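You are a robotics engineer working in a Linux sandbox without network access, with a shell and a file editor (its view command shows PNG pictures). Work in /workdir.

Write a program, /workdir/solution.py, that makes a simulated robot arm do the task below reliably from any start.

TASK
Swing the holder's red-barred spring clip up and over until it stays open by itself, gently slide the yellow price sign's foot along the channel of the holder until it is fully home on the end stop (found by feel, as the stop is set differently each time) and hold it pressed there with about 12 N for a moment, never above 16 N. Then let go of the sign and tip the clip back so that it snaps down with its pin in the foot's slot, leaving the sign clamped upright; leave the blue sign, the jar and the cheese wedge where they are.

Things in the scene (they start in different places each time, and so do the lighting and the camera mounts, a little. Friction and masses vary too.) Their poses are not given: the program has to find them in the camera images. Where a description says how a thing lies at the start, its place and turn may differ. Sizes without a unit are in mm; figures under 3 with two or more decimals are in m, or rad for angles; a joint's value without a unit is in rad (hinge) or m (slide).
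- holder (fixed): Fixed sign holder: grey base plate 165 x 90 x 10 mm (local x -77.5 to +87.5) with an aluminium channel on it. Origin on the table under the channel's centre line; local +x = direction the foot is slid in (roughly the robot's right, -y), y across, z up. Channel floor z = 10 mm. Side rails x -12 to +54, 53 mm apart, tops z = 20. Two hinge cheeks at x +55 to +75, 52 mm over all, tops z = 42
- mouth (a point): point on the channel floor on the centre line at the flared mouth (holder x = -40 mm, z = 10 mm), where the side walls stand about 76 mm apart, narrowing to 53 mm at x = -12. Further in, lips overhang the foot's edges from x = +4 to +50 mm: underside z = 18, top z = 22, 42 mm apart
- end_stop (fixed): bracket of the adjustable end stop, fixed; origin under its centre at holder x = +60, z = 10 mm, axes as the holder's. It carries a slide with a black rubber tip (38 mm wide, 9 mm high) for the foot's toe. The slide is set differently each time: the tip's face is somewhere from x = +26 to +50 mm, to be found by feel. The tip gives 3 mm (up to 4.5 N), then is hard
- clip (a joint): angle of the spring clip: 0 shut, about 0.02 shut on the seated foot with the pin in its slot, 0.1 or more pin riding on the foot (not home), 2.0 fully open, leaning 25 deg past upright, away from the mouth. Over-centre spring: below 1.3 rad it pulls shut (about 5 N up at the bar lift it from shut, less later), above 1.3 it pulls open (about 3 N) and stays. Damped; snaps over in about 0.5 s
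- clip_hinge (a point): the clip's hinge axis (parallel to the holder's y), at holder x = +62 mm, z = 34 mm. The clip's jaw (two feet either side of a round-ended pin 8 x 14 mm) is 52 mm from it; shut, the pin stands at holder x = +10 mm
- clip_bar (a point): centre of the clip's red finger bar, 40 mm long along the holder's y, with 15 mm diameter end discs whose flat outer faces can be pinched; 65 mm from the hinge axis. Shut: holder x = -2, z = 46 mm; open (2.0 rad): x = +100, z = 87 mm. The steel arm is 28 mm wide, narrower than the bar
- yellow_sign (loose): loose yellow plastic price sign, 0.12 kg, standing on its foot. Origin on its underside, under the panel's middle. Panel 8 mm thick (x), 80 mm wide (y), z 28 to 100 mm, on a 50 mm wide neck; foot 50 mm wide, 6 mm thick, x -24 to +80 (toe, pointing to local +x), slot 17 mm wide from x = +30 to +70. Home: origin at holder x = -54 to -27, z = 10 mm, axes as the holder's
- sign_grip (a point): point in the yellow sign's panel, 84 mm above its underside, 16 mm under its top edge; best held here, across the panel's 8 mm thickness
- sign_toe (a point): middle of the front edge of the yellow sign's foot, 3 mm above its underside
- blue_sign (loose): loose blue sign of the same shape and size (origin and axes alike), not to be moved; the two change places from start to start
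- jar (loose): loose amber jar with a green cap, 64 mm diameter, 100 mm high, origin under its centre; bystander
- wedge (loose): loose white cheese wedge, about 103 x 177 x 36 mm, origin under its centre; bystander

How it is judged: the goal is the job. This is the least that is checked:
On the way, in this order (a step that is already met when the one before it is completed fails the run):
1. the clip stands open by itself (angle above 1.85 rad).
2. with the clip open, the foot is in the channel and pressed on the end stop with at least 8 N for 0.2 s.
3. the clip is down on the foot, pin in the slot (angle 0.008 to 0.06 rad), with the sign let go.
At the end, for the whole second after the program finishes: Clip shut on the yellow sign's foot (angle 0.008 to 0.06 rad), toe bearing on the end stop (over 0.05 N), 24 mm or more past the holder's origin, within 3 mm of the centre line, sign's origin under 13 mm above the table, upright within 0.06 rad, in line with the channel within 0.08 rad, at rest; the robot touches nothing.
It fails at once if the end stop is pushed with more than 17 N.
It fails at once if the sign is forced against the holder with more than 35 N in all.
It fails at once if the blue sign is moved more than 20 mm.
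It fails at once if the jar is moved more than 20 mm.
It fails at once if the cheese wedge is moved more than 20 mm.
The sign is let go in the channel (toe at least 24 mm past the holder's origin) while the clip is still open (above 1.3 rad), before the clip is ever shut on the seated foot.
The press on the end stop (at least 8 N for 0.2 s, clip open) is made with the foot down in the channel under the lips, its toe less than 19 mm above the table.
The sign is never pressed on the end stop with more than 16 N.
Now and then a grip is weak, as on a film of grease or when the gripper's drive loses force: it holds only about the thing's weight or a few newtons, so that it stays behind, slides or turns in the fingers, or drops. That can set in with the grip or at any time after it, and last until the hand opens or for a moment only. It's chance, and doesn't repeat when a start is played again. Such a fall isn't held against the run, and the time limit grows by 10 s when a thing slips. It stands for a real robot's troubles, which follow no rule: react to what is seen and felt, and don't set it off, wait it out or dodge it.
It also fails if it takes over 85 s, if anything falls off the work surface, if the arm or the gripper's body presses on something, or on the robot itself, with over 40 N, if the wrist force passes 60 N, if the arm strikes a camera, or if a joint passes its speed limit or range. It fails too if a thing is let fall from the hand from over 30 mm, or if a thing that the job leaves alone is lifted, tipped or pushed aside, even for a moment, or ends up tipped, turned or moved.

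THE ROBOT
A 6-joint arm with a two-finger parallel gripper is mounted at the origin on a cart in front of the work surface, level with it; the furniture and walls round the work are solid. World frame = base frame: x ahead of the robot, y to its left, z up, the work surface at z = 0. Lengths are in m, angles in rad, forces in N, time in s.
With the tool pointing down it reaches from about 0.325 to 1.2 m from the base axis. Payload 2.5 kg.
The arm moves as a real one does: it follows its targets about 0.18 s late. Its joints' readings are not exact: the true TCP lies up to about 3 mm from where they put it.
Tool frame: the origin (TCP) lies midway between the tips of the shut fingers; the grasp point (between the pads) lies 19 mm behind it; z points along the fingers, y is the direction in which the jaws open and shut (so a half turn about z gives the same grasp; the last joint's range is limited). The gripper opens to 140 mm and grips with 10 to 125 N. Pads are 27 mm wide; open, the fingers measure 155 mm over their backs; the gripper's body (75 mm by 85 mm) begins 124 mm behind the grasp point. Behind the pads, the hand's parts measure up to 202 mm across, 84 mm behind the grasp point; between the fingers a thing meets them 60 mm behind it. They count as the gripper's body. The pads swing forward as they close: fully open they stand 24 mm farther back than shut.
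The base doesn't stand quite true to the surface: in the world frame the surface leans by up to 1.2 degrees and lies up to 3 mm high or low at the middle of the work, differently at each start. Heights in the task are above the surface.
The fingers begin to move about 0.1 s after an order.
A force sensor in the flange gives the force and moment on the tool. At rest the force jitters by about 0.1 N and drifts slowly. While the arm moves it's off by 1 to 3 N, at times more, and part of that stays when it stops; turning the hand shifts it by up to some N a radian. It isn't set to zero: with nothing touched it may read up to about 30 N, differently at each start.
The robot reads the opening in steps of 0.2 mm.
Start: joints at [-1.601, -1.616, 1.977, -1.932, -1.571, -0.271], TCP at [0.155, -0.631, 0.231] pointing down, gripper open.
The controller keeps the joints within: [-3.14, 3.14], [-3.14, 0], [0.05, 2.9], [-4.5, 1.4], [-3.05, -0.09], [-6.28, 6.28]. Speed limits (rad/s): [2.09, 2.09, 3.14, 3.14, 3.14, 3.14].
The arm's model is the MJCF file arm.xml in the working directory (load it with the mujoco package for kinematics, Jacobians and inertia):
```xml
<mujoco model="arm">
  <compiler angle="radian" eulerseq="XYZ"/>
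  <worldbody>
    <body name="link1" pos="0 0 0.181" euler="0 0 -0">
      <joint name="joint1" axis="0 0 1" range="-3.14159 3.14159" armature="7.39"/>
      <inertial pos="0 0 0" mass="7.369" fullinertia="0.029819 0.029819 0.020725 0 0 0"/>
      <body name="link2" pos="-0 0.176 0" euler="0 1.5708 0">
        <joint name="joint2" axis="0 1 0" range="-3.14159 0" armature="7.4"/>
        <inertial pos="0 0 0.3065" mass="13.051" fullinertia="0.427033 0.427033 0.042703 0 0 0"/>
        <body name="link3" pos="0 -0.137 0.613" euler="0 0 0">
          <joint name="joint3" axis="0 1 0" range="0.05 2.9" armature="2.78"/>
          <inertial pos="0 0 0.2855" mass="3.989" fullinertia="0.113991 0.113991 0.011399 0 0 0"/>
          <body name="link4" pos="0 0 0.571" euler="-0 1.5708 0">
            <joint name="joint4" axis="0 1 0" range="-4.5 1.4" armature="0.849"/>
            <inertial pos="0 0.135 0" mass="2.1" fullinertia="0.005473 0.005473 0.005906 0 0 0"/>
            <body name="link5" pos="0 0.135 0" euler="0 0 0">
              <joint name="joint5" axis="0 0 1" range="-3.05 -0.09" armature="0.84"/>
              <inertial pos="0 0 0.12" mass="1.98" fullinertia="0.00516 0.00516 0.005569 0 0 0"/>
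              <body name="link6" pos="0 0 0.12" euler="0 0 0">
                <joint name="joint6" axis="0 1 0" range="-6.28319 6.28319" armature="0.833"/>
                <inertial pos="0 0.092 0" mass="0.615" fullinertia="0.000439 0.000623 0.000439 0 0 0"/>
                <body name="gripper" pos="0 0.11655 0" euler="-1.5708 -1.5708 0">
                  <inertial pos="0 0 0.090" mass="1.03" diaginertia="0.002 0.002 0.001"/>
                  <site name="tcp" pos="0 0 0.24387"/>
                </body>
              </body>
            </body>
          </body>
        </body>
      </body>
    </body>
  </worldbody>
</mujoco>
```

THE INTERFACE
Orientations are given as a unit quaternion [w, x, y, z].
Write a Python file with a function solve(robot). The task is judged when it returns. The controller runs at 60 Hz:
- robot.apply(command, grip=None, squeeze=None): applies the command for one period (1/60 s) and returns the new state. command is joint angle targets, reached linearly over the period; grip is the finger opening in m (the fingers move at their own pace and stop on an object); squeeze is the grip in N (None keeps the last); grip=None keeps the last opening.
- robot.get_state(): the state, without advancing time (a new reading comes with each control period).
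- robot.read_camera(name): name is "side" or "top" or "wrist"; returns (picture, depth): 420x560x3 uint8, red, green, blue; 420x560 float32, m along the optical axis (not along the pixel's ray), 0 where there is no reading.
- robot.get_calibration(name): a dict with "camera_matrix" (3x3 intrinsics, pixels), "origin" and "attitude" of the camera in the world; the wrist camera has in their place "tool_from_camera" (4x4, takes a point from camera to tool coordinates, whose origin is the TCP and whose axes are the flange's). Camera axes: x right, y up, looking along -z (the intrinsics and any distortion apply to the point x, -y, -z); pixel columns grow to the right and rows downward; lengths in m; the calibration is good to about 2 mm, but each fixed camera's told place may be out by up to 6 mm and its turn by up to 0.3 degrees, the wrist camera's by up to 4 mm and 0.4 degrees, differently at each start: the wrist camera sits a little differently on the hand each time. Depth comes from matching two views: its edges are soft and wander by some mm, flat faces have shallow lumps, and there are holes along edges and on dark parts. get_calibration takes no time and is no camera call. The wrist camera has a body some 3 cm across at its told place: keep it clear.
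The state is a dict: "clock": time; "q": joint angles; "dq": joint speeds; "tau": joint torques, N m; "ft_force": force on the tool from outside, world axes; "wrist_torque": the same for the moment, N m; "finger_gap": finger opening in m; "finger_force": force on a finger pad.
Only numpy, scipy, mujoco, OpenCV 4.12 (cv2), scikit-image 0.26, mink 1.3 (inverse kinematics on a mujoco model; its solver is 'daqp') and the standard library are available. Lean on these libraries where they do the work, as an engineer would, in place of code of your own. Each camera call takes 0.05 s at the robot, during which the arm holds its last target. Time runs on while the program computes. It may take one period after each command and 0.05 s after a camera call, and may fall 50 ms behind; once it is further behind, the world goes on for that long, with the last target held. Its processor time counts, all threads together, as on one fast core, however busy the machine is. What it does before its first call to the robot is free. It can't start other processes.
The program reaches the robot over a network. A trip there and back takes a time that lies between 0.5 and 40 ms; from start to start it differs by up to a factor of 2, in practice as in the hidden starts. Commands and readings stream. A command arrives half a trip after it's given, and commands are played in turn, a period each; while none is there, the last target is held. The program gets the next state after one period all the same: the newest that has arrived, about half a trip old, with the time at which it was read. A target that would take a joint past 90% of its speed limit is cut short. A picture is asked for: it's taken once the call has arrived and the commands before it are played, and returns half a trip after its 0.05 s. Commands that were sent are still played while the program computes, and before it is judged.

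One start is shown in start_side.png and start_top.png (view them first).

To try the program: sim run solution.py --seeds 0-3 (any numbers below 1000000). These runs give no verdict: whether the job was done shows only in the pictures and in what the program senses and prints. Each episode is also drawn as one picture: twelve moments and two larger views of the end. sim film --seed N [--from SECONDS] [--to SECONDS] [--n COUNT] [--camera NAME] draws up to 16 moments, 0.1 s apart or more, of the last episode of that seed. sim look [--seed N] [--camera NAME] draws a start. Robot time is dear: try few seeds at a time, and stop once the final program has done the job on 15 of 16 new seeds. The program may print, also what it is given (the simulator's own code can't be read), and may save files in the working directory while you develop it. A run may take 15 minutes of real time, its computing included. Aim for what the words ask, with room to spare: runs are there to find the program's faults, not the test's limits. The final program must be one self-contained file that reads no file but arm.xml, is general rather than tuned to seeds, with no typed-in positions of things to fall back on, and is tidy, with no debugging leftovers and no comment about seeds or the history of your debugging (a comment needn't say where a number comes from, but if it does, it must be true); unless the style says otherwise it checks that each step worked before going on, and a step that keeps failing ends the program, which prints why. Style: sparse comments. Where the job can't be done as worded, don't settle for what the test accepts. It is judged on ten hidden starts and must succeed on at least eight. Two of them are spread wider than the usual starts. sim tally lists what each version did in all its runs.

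View /workdir/start_side.png

View /workdir/start_top.png

```bash
cd /workdir; ls -la; cat arm.xml; sim --help; nproc; which python python3
```

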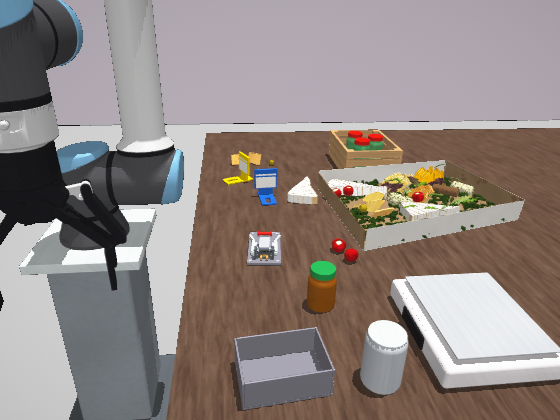

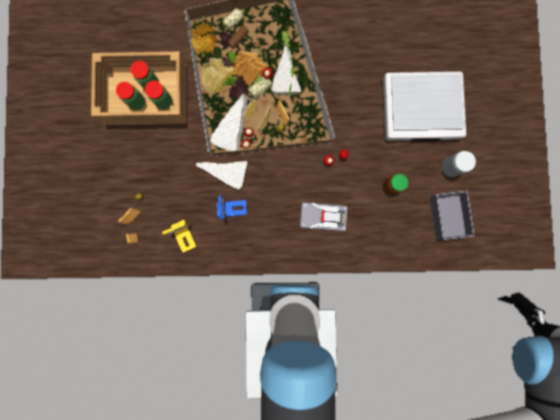

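```text
total 516
drwxr-xr-x  3 agent agent   4096 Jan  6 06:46 .
drwxr-xr-x 23 root  root    4096 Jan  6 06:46 ..
-rw-r--r--  1 agent agent   1916 Jan  1  1970 arm.xml
drwxr-xr-x  2 agent agent   4096 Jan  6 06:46 pics
-rw-r--r--  1 agent agent 272227 Jan  1  1970 start_side.png
-rw-r--r--  1 agent agent 234429 Jan  1  1970 start_top.png
<mujoco model="arm">
  <compiler angle="radian" eulerseq="XYZ"/>
  <worldbody>
    <body name="link1" pos="0 0 0.181" euler="0 0 -0">
      <joint name="joint1" axis="0 0 1" range="-3.14159 3.14159" armature="7.39"/>
      <inertial pos="0 0 0" mass="7.369" fullinertia="0.029819 0.029819 0.020725 0 0 0"/>
      <body name="link2" pos="-0 0.176 0" euler="0 1.5708 0">
        <joint name="joint2" axis="0 1 0" range="-3.14159 0" armature="7.4"/>
        <inertial pos="0 0 0.3065" mass="13.051" fullinertia="0.427033 0.427033 0.042703 0 0 0"/>
        <body name="link3" pos="0 -0.137 0.613" euler="0 0 0">
          <joint name="joint3" axis="0 1 0" range="0.05 2.9" armature="2.78"/>
          <inertial pos="0 0 0.2855" mass="3.989" fullinertia="0.113991 0.113991 0.011399 0 0 0"/>
          <body name="link4" pos="0 0 0.571" euler="-0 1.5708 0">
            <joint name="joint4" axis="0 1 0" range="-4.5 1.4" armature="0.849"/>
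            <inertial pos="0 0.135 0" mass="2.1" fullinertia="0.005473 0.005473 0.005906 0 0 0"/>
            <body name="link5" pos="0 0.135 0" euler="0 0 0">
              <joint name="joint5" axis="0 0 1" range="-3.05 -0.09" armature="0.84"/>
              <inertial pos="0 0 0.12" mass="1.98" fullinertia="0.00516 0.00516 0.005569 0 0 0"/>
              <body name="link6" pos="0 0 0.12" euler="0 0 0">
                <joint name="joint6" axis="0 1 0" range="-6.28319 6.28319" armature="0.833"/>
                <inertial pos="0 0.092 0" mass="0.615" fullinertia="0.000439 0.000623 0.000439 0 0 0"/>
                <body name="gripper" pos="0 0.11655 0" euler="-1.5708 -1.5708 0">
                  <inertial pos="0 0 0.090" mass="1.03" diaginertia="0.002 0.002 0.001"/>
                  <site name="tcp" pos="0 0 0.24387"/>
                </body>
              </body>
            </body>
          </body>
        </body>
      </body>
    </body>
  </worldbody>
</mujoco>usage: sim [-h] {run,look,film,tally} ...

positional arguments:
  {run,look,film,tally}

options:
  -h, --help            show this help message and exit
4
/bin/python
/bin/python3
```

```bash
cd /workdir; sim run --help; sim look --help; sim film --help; sim tally --help; ls pics; python -c "import matplotlib; print(matplotlib.__version__)"; python -V
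```

```bash
cd /workdir; for s in 1 2 3 4 5 6; do sim look --seed $s --camera top; done; ls pics
```

```text
usage: sim run [-h] [--seeds SEEDS] [--film] program

positional arguments:
  program

options:
  -h, --help     show this help message and exit
  --seeds SEEDS
  --film
usage: sim look [-h] [--seed SEED] [--camera CAMERA]

options:
  -h, --help       show this help message and exit
  --seed SEED
  --camera CAMERA
usage: sim film [-h] [--seed SEED] [--from START] [--to STOP] [--n N]
                [--camera CAMERA]

options:
  -h, --help       show this help message and exit
  --seed SEED
  --from START
  --to STOP
  --n N
  --camera CAMERA
usage: sim tally [-h] [program]

positional arguments:
  program

options:
  -h, --help  show this help message and exit
Python 3.13.15
Traceback (most recent call last):
  File "<string>", line 1, in <module>
    import matplotlib; print(matplotlib.__version__)
    ^^^^^^^^^^^^^^^^^
ModuleNotFoundError: No module named 'matplotlib'
```

```text
picture: /workdir/pics/look_1.png
picture: /workdir/pics/look_2.png
picture: /workdir/pics/look_3.png
picture: /workdir/pics/look_4.png
picture: /workdir/pics/look_5.png
picture: /workdir/pics/look_6.png
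look_1.png
look_2.png
look_3.png
look_4.png
look_5.png
look_6.png
```

```bash
cd /workdir; python -c "
import cv2,numpy as np
im=[cv2.imread(f'pics/look_{i}.png') for i in range(1,7)]
print(im[0].shape)
cv2.imwrite('m.png',np.vstack([np.hstack(im[:3]),np.hstack(im[3:])]))"
```

View /workdir/m.png

```text
(420, 560, 3)
```

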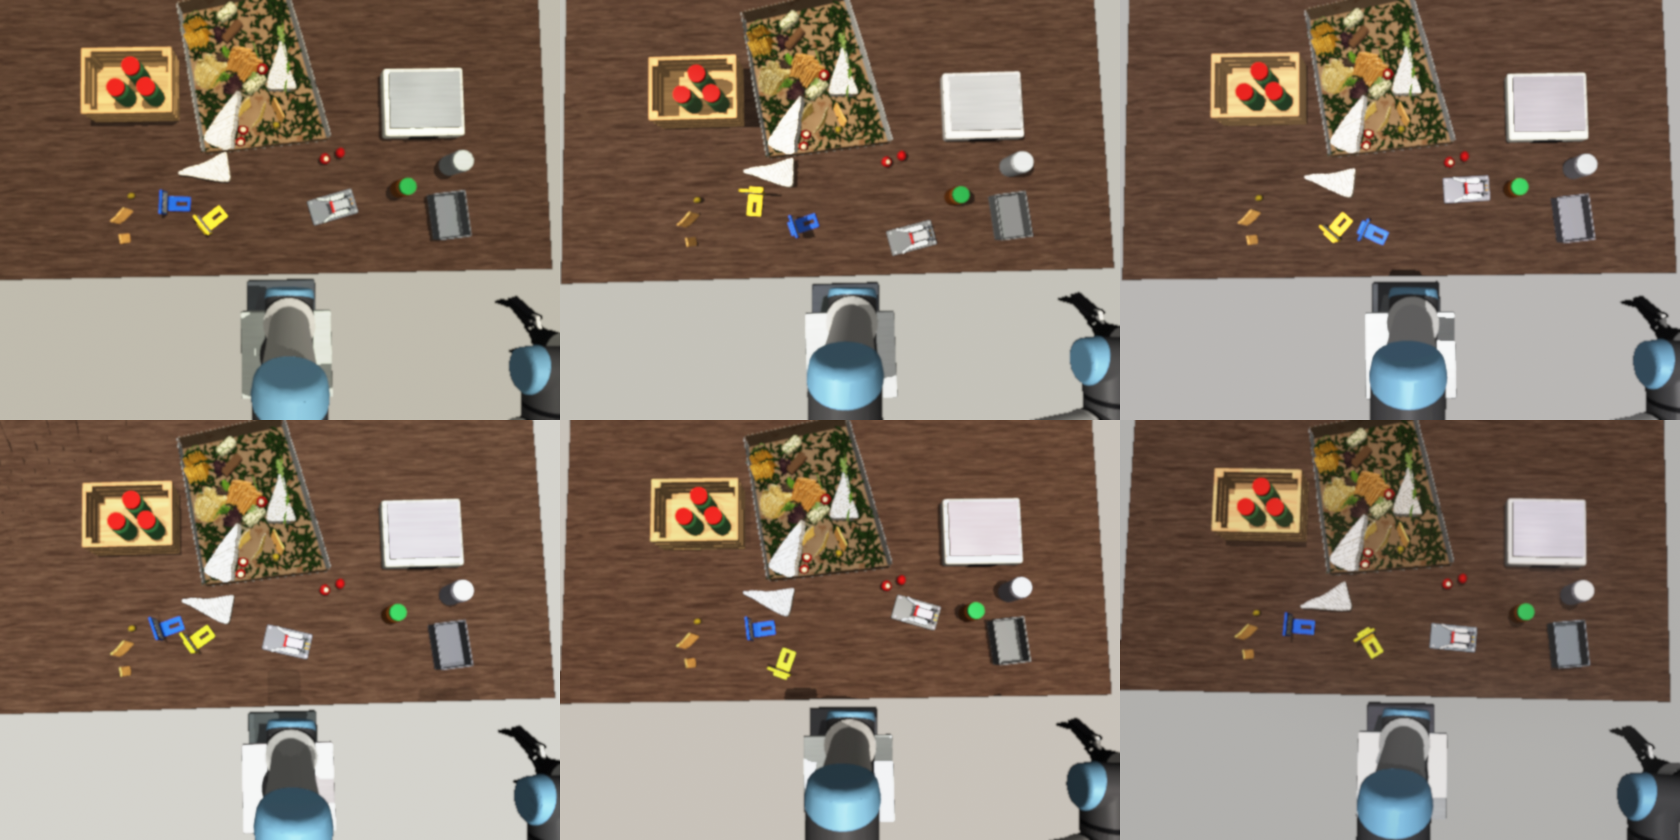

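```bash
cd /workdir; mkdir -p dev; cat > dev/probe0.py <<'E'
import numpy as np, pickle
def solve(robot):
    d={}
    s=robot.get_state(); print(s)
    for n in ['side','top','wrist']:
        c=robot.get_calibration(n); print(n,c)
        d[n]=(robot.read_camera(n),c)
    d['s']=s
    pickle.dump(d,open('/workdir/dev/p0.pkl','wb'))
E
sim run dev/probe0.py --seeds 1; ls dev pics
```

```text
seed 1: ran (1.52 s)
  peaks (forces smoothed over 0.04 s; joint_speed as a share of its limit): {'wrist_N': 0.08, 'joint_speed': 0.0}
  printed:
    {'clock': 0.0, 'q': array([-1.60099819, -1.61629495,  1.97740184, -1.93190745, -1.57079687,
           -0.27099485]), 'dq': array([-5.04595824e-05,  1.12401653e-04, -6.78972401e-04, -1.00971061e-04,
            6.42687007e-04,  8.51406090e-04]), 'tau': array([ 7.59352887e-01, -4.02387880e+01, -4.46816791e+01, -4.28905134e+00,
            6.04098327e-02,  2.08921897e-02]), 'ft_force': array([ 1.35732974, -8.79172413, -3.9700184 ]), 'wrist_torque': array([ 0.03248321, -0.00296577,  0.0335362 ]), 'finger_force': 0.0, 'finger_gap': 0.13992}
    side {'camera_matrix': array([[432.09953975,   0.        , 276.57368191],
           [  0.        , 432.09953975, 203.52429094],
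           [  0.        ,   0.        ,   1.        ]]), 'origin': array([ 0.40647832, -1.14302083,  0.65079271]), 'attitude': array([ 0.84915306,  0.52481131, -0.0189137 , -0.05616447])}
    top {'camera_matrix': array([[387.74875125,   0.        , 274.14625312],
           [  0.        , 387.74875125, 207.98979849],
           [  0.        ,   0.        ,   1.        ]]), 'origin': array([0.47322457, 0.05025548, 1.38666789]), 'attitude': array([-0.70024909, -0.00738042,  0.01262837,  0.71374874])}
    wrist {'camera_matrix': array([[389.4440303 ,   0.        , 276.93738982],
           [  0.        , 389.4440303 , 212.50521442],
           [  0.        ,   0.        ,   1.        ]]), 'tool_from_camera': array([[-2.00240073e-03,  9.71754247e-01,  2.35986597e-01,
             7.95587456e-02],
           [ 9.99997703e-01,  2.12609155e-03, -2.69686349e-04,
             1.55572753e-02],
           [-7.63797965e-04,  2.35985515e-01, -9.71756273e-01,
            -2.23639660e-01],
           [ 0.00000000e+00,  0.00000000e+00,  0.00000000e+00,
             1.00000000e+00]])}
1 run
dev:
p0.pkl
probe0.py

pics:
look_1.png
look_2.png
look_3.png
look_4.png
look_5.png
look_6.png
```

```bash
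cd /workdir; cat > dev/v0.py <<'E'
import pickle,cv2,numpy as np,mujoco
d=pickle.load(open('dev/p0.pkl','rb'))
rows=[]
for n in ['side','top','wrist']:
    (im,dep),c=d[n]
    v=dep[dep>0]; lo,hi=np.percentile(v,[2,70])
    if n=='top': lo,hi=1.25,1.42
    dv=cv2.applyColorMap(np.clip((dep-lo)/(hi-lo)*255,0,255).astype(np.uint8),cv2.COLORMAP_TURBO); dv[dep==0]=0
    rows.append(np.vstack([im[...,::-1],dv]))
cv2.imwrite('m.png',np.hstack(rows))
m=mujoco.MjModel.from_xml_path('arm.xml');dd=mujoco.MjData(m);dd.qpos[:]=d['s']['q'];mujoco.mj_forward(m,dd);print(dd.site_xpos,dd.site_xmat.reshape(3,3))
E
python dev/v0.py
```

View /workdir/m.png

```text
[[ 0.15500723 -0.63126238  0.2312034 ]] [[ 2.38476377e-01 -9.71148298e-01 -4.01328783e-06]
 [-9.71148298e-01 -2.38476377e-01  2.26269041e-06]
 [-3.15448228e-06  3.35789944e-06 -1.00000000e+00]]
```

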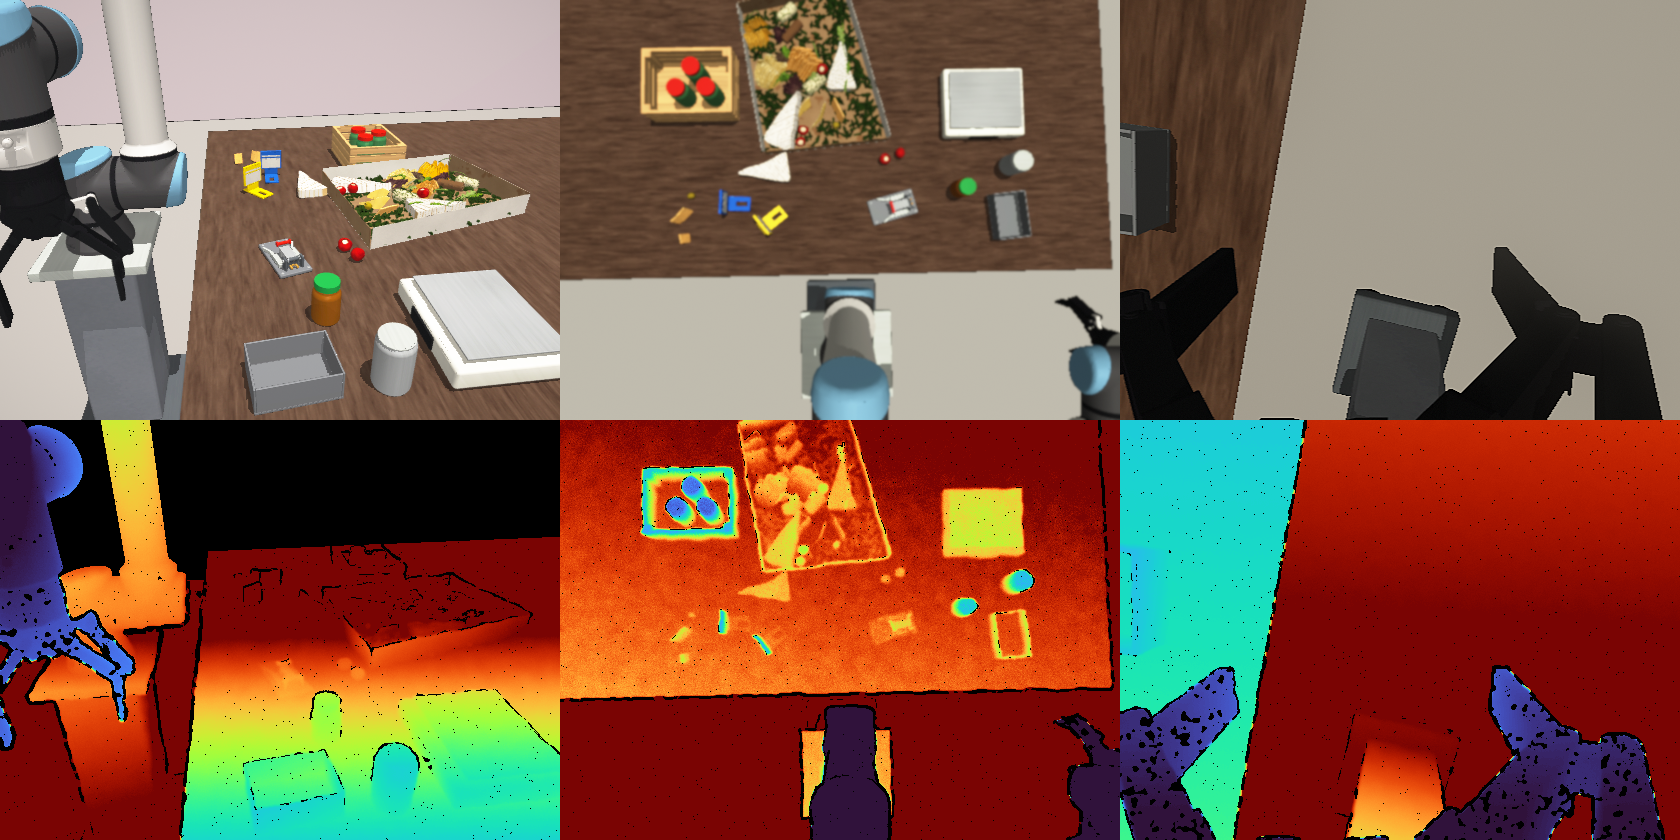

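```bash
cd /workdir; cat > dev/base.py <<'E'
import cv2
import mujoco
import numpy as np
from scipy.spatial.transform import Rotation as Rot

DT = 1 / 60
def pose(p=(0,0,0), rotvec=(0,0,0)):
    T=np.eye(4); T[:3,:3]=Rot.from_rotvec(rotvec).as_matrix(); T[:3,3]=p; return T
def xf(T,p): return np.asarray(p)@T[:3,:3].T+T[:3,3]
inv=np.linalg.inv
class Arm:
    def __init__(s,robot):
        s.m=mujoco.MjModel.from_xml_path('arm.xml'); s.d=mujoco.MjData(s.m); s.robot=robot
        s.state=robot.get_state(); s.q=s.state['q'].copy(); s.T=s.fk(s.q); s.log=[]; s.tag=''
    def fk(s,q):
        s.d.qpos[:]=q; mujoco.mj_kinematics(s.m,s.d); T=np.eye(4); T[:3,:3]=s.d.site_xmat[0].reshape(3,3); T[:3,3]=s.d.site_xpos[0]; return T
    def ik(s,T,q):
        q=q.copy(); J=np.zeros((6,6))
        for _ in range(60):
            C=s.fk(q); e=np.r_[T[:3,3]-C[:3,3],Rot.from_matrix(T[:3,:3]@C[:3,:3].T).as_rotvec()]
            if np.abs(e).max()<1e-6: break
            mujoco.mj_comPos(s.m,s.d); mujoco.mj_jacSite(s.m,s.d,J[:3],J[3:],0)
            dq=np.linalg.solve(J,e); q+=dq*min(1,.4/np.abs(dq).max())
        return q
    def send(s,q,**k):
        s.q=q; s.state=s.robot.apply(q,**k); s.log.append((s.tag,s.T.copy(),s.fk(s.state['q']),s.state))
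    def go(s,T,**k):
        s.T=T; s.send(s.ik(T,s.q),**k)
    def wait(s,t,**k):
        for _ in range(round(t/DT)): s.send(s.q,**k)
    def jmove(s,T,v=1.0):
        q0=s.q; q1=s.ik(T,q0); n=int(max(.6,1.9*np.abs(q1-q0).max()/v)/DT)
        for u in np.arange(1,n+1)/n: s.send(q0+(q1-q0)*u**3*(10-15*u+6*u*u))
        s.T=T
    def move(s,T,t):
        A=s.T.copy(); rv=Rot.from_matrix(T[:3,:3]@A[:3,:3].T).as_rotvec(); n=int(t/DT)
        for u in np.arange(1,n+1)/n:
            w=u**3*(10-15*u+6*u*u); C=np.eye(4); C[:3,:3]=Rot.from_rotvec(rv*w).as_matrix()@A[:3,:3]; C[:3,3]=A[:3,3]+w*(T[:3,3]-A[:3,3]); s.go(C)
    def shot(s,name):
        c=s.robot.get_calibration(name); rgb,dep=s.robot.read_camera(name); s.state=s.robot.get_state()
        tool=s.fk(s.state['q'])
        if name=='wrist': T=tool@c['tool_from_camera']
        else:
            T=np.eye(4); T[:3,:3]=Rot.from_quat(c['attitude'],scalar_first=True).as_matrix(); T[:3,3]=c['origin']
        return dict(rgb=rgb,dep=dep,K=c['camera_matrix'],T=T@np.diag([1,-1,-1,1.]),tool=tool,state=s.state)
def cloud(v):
    K=v['K']; r,c=np.indices(v['dep'].shape); rays=np.dstack([(c-K[0,2])/K[0,0],(r-K[1,2])/K[1,1],np.ones(r.shape)])
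    return xf(v['T'],rays*v['dep'][...,None])
def coarse(v):
    P=cloud(v); hsv=cv2.cvtColor(v['rgb'],cv2.COLOR_RGB2HSV)
    Q=P[(v['dep']>0)&(np.abs(P[...,2])<.03)&(P[...,0]>.3)][::7]; keep=np.ones(len(Q),bool); A=np.c_[Q[:,:2],np.ones(len(Q))]
    for tol in (.015,.008,.005,.004,.004):
        c=np.linalg.lstsq(A[keep],Q[keep,2],rcond=None)[0]; keep=np.abs(A@c-Q[:,2])<tol
    h=P[...,2]-P[...,:2]@c[:2]-c[2]; ok=(v['dep']>0)&(h>-.02)&(h<.13)&(P[...,0]<.72)
    H,S,V=hsv.transpose(2,0,1)
    y=(H>22)&(H<36)&(S>120)&(V>90)&ok
    n,l,st,_=cv2.connectedComponentsWithStats(y.astype(np.uint8)); i=1+np.argmax(st[1:,4]); m=l==i
    top=P[m&(h>.06)][:,:2].mean(0); foot=P[m&(h<.02)][:,:2].mean(0); d=foot-top
    sign=pose([*top,top@c[:2]+c[2]],[0,0,np.arctan2(d[1],d[0])])
    red=((H<8)|(H>172))&(S>130)&(V>110)&ok
    g=((S<60)|red)&ok&(h<.06)
    n,l,st,_=cv2.connectedComponentsWithStats(cv2.morphologyEx(g.astype(np.uint8),cv2.MORPH_CLOSE,np.ones((3,3))))
    for i in range(1,n):
        m=(l==i)&ok
        if st[i,4]<500 or not (m&red).any(): continue
        (cx,cy),(a,b),ang=cv2.minAreaRect(P[m][:,:2].astype(np.float32)); ang=np.radians(ang)+(np.pi/2 if a<b else 0)
        if abs(max(a,b)-.165)<.02 and abs(min(a,b)-.09)<.02:
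            if np.sin(ang)>0: ang-=np.pi
            holder=pose([cx,cy,np.array([cx,cy])@c[:2]+c[2]],[0,0,ang])@pose([-.005,0,0])
    return holder,sign,c
ALONG=np.array([[0,1,0,0],[1,0,0,0],[0,0,-1,0],[0,0,0,1.]])
ACROSS=np.diag([1,-1,-1,1.])
E
cat > dev/probe1.py <<'E'
import pickle,os
def solve(robot):
    a=Arm(robot); d={}
    d['top']=a.shot('top'); d['side']=a.shot('side'); H,S,c=coarse(d['top']); print(H,S,c); d['H']=H; d['S']=S
    a.move(pose([0,0,.05])@a.T,.6)
    a.jmove(H@pose([0,0,.2])@ALONG)
    for k,T in dict(h1=H@pose([0,0,.13])@ALONG,h2=H@pose([0,-.05,.08])@ALONG,h3=H@pose([0,0,.12])@ACROSS,h4=H@pose([-.03,0,.075])@ACROSS).items():
        a.move(T,1.6); a.wait(.5); d[k]=a.shot('wrist')
    a.move(pose([0,0,.12])@a.T,1)
    a.jmove(S@pose([0,0,.2])@ALONG)
    for k,T in dict(s1=S@pose([0.02,0,.17])@ALONG,s2=S@pose([0,0,.12])@ALONG).items():
        a.move(T,1.2); a.wait(.5); d[k]=a.shot('wrist')
    d['log']=a.log
    pickle.dump(d,open('/workdir/dev/p1_%d.pkl'%len([f for f in os.listdir('/workdir/dev') if f.startswith('p1_')]),'wb'))
E
cat dev/base.py dev/probe1.py > dev/run.py; sim run dev/run.py --seeds 1-2
cat > dev/v1.py <<'E'
import pickle,cv2,numpy as np,sys
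d=pickle.load(open(sys.argv[1],'rb')); ks=sys.argv[2:]
im=[d[k]['rgb'][...,::-1] for k in ks]
while len(im)%3: im.append(im[0]*0)
cv2.imwrite('m.png',np.vstack([np.hstack(im[i:i+3]) for i in range(0,len(im),3)]))
E
python dev/v1.py dev/p1_0.pkl h1 h2 h3 h4 s1 s2
```

View /workdir/m.png

```text
seed 1: ran (19.37 s)
  peaks (forces smoothed over 0.04 s; joint_speed as a share of its limit): {'wrist_N': 1.78, 'joint_speed': 0.6}
  printed:
    [[ 0.2647366   0.96432076  0.          0.51270272]
     [-0.96432076  0.2647366   0.         -0.16301205]
     [ 0.          0.          1.         -0.00400923]
     [ 0.          0.          0.          1.        ]] [[ 0.65221897  0.75803062  0.          0.45866232]
     [-0.75803062  0.65221897 -0.          0.2825794 ]
     [-0.          0.          1.         -0.00198579]
     [ 0.          0.          0.          1.        ]] [-0.01804954  0.0022738   0.00565033]
seed 2: ran (19.68 s)
  peaks (forces smoothed over 0.04 s; joint_speed as a share of its limit): {'wrist_N': 1.91, 'joint_speed': 0.61}
  printed:
    [[ 2.35139596e-01  9.71961610e-01  0.00000000e+00  4.14943639e-01]
     [-9.71961610e-01  2.35139596e-01  0.00000000e+00 -2.24915189e-01]
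     [ 0.00000000e+00  0.00000000e+00  1.00000000e+00 -1.66034620e-04]
     [ 0.00000000e+00  0.00000000e+00  0.00000000e+00  1.00000000e+00]] [[-0.99331842 -0.11540587  0.          0.59414512]
     [ 0.11540587 -0.99331842  0.          0.32957605]
     [ 0.          0.          1.          0.00957367]
     [ 0.          0.          0.          1.        ]] [0.00471756 0.01591104 0.00152686]
seed 1 drawn, picture: /workdir/pics/film_3_1.png
seed 2 drawn, picture: /workdir/pics/film_3_2.png
2 run
```

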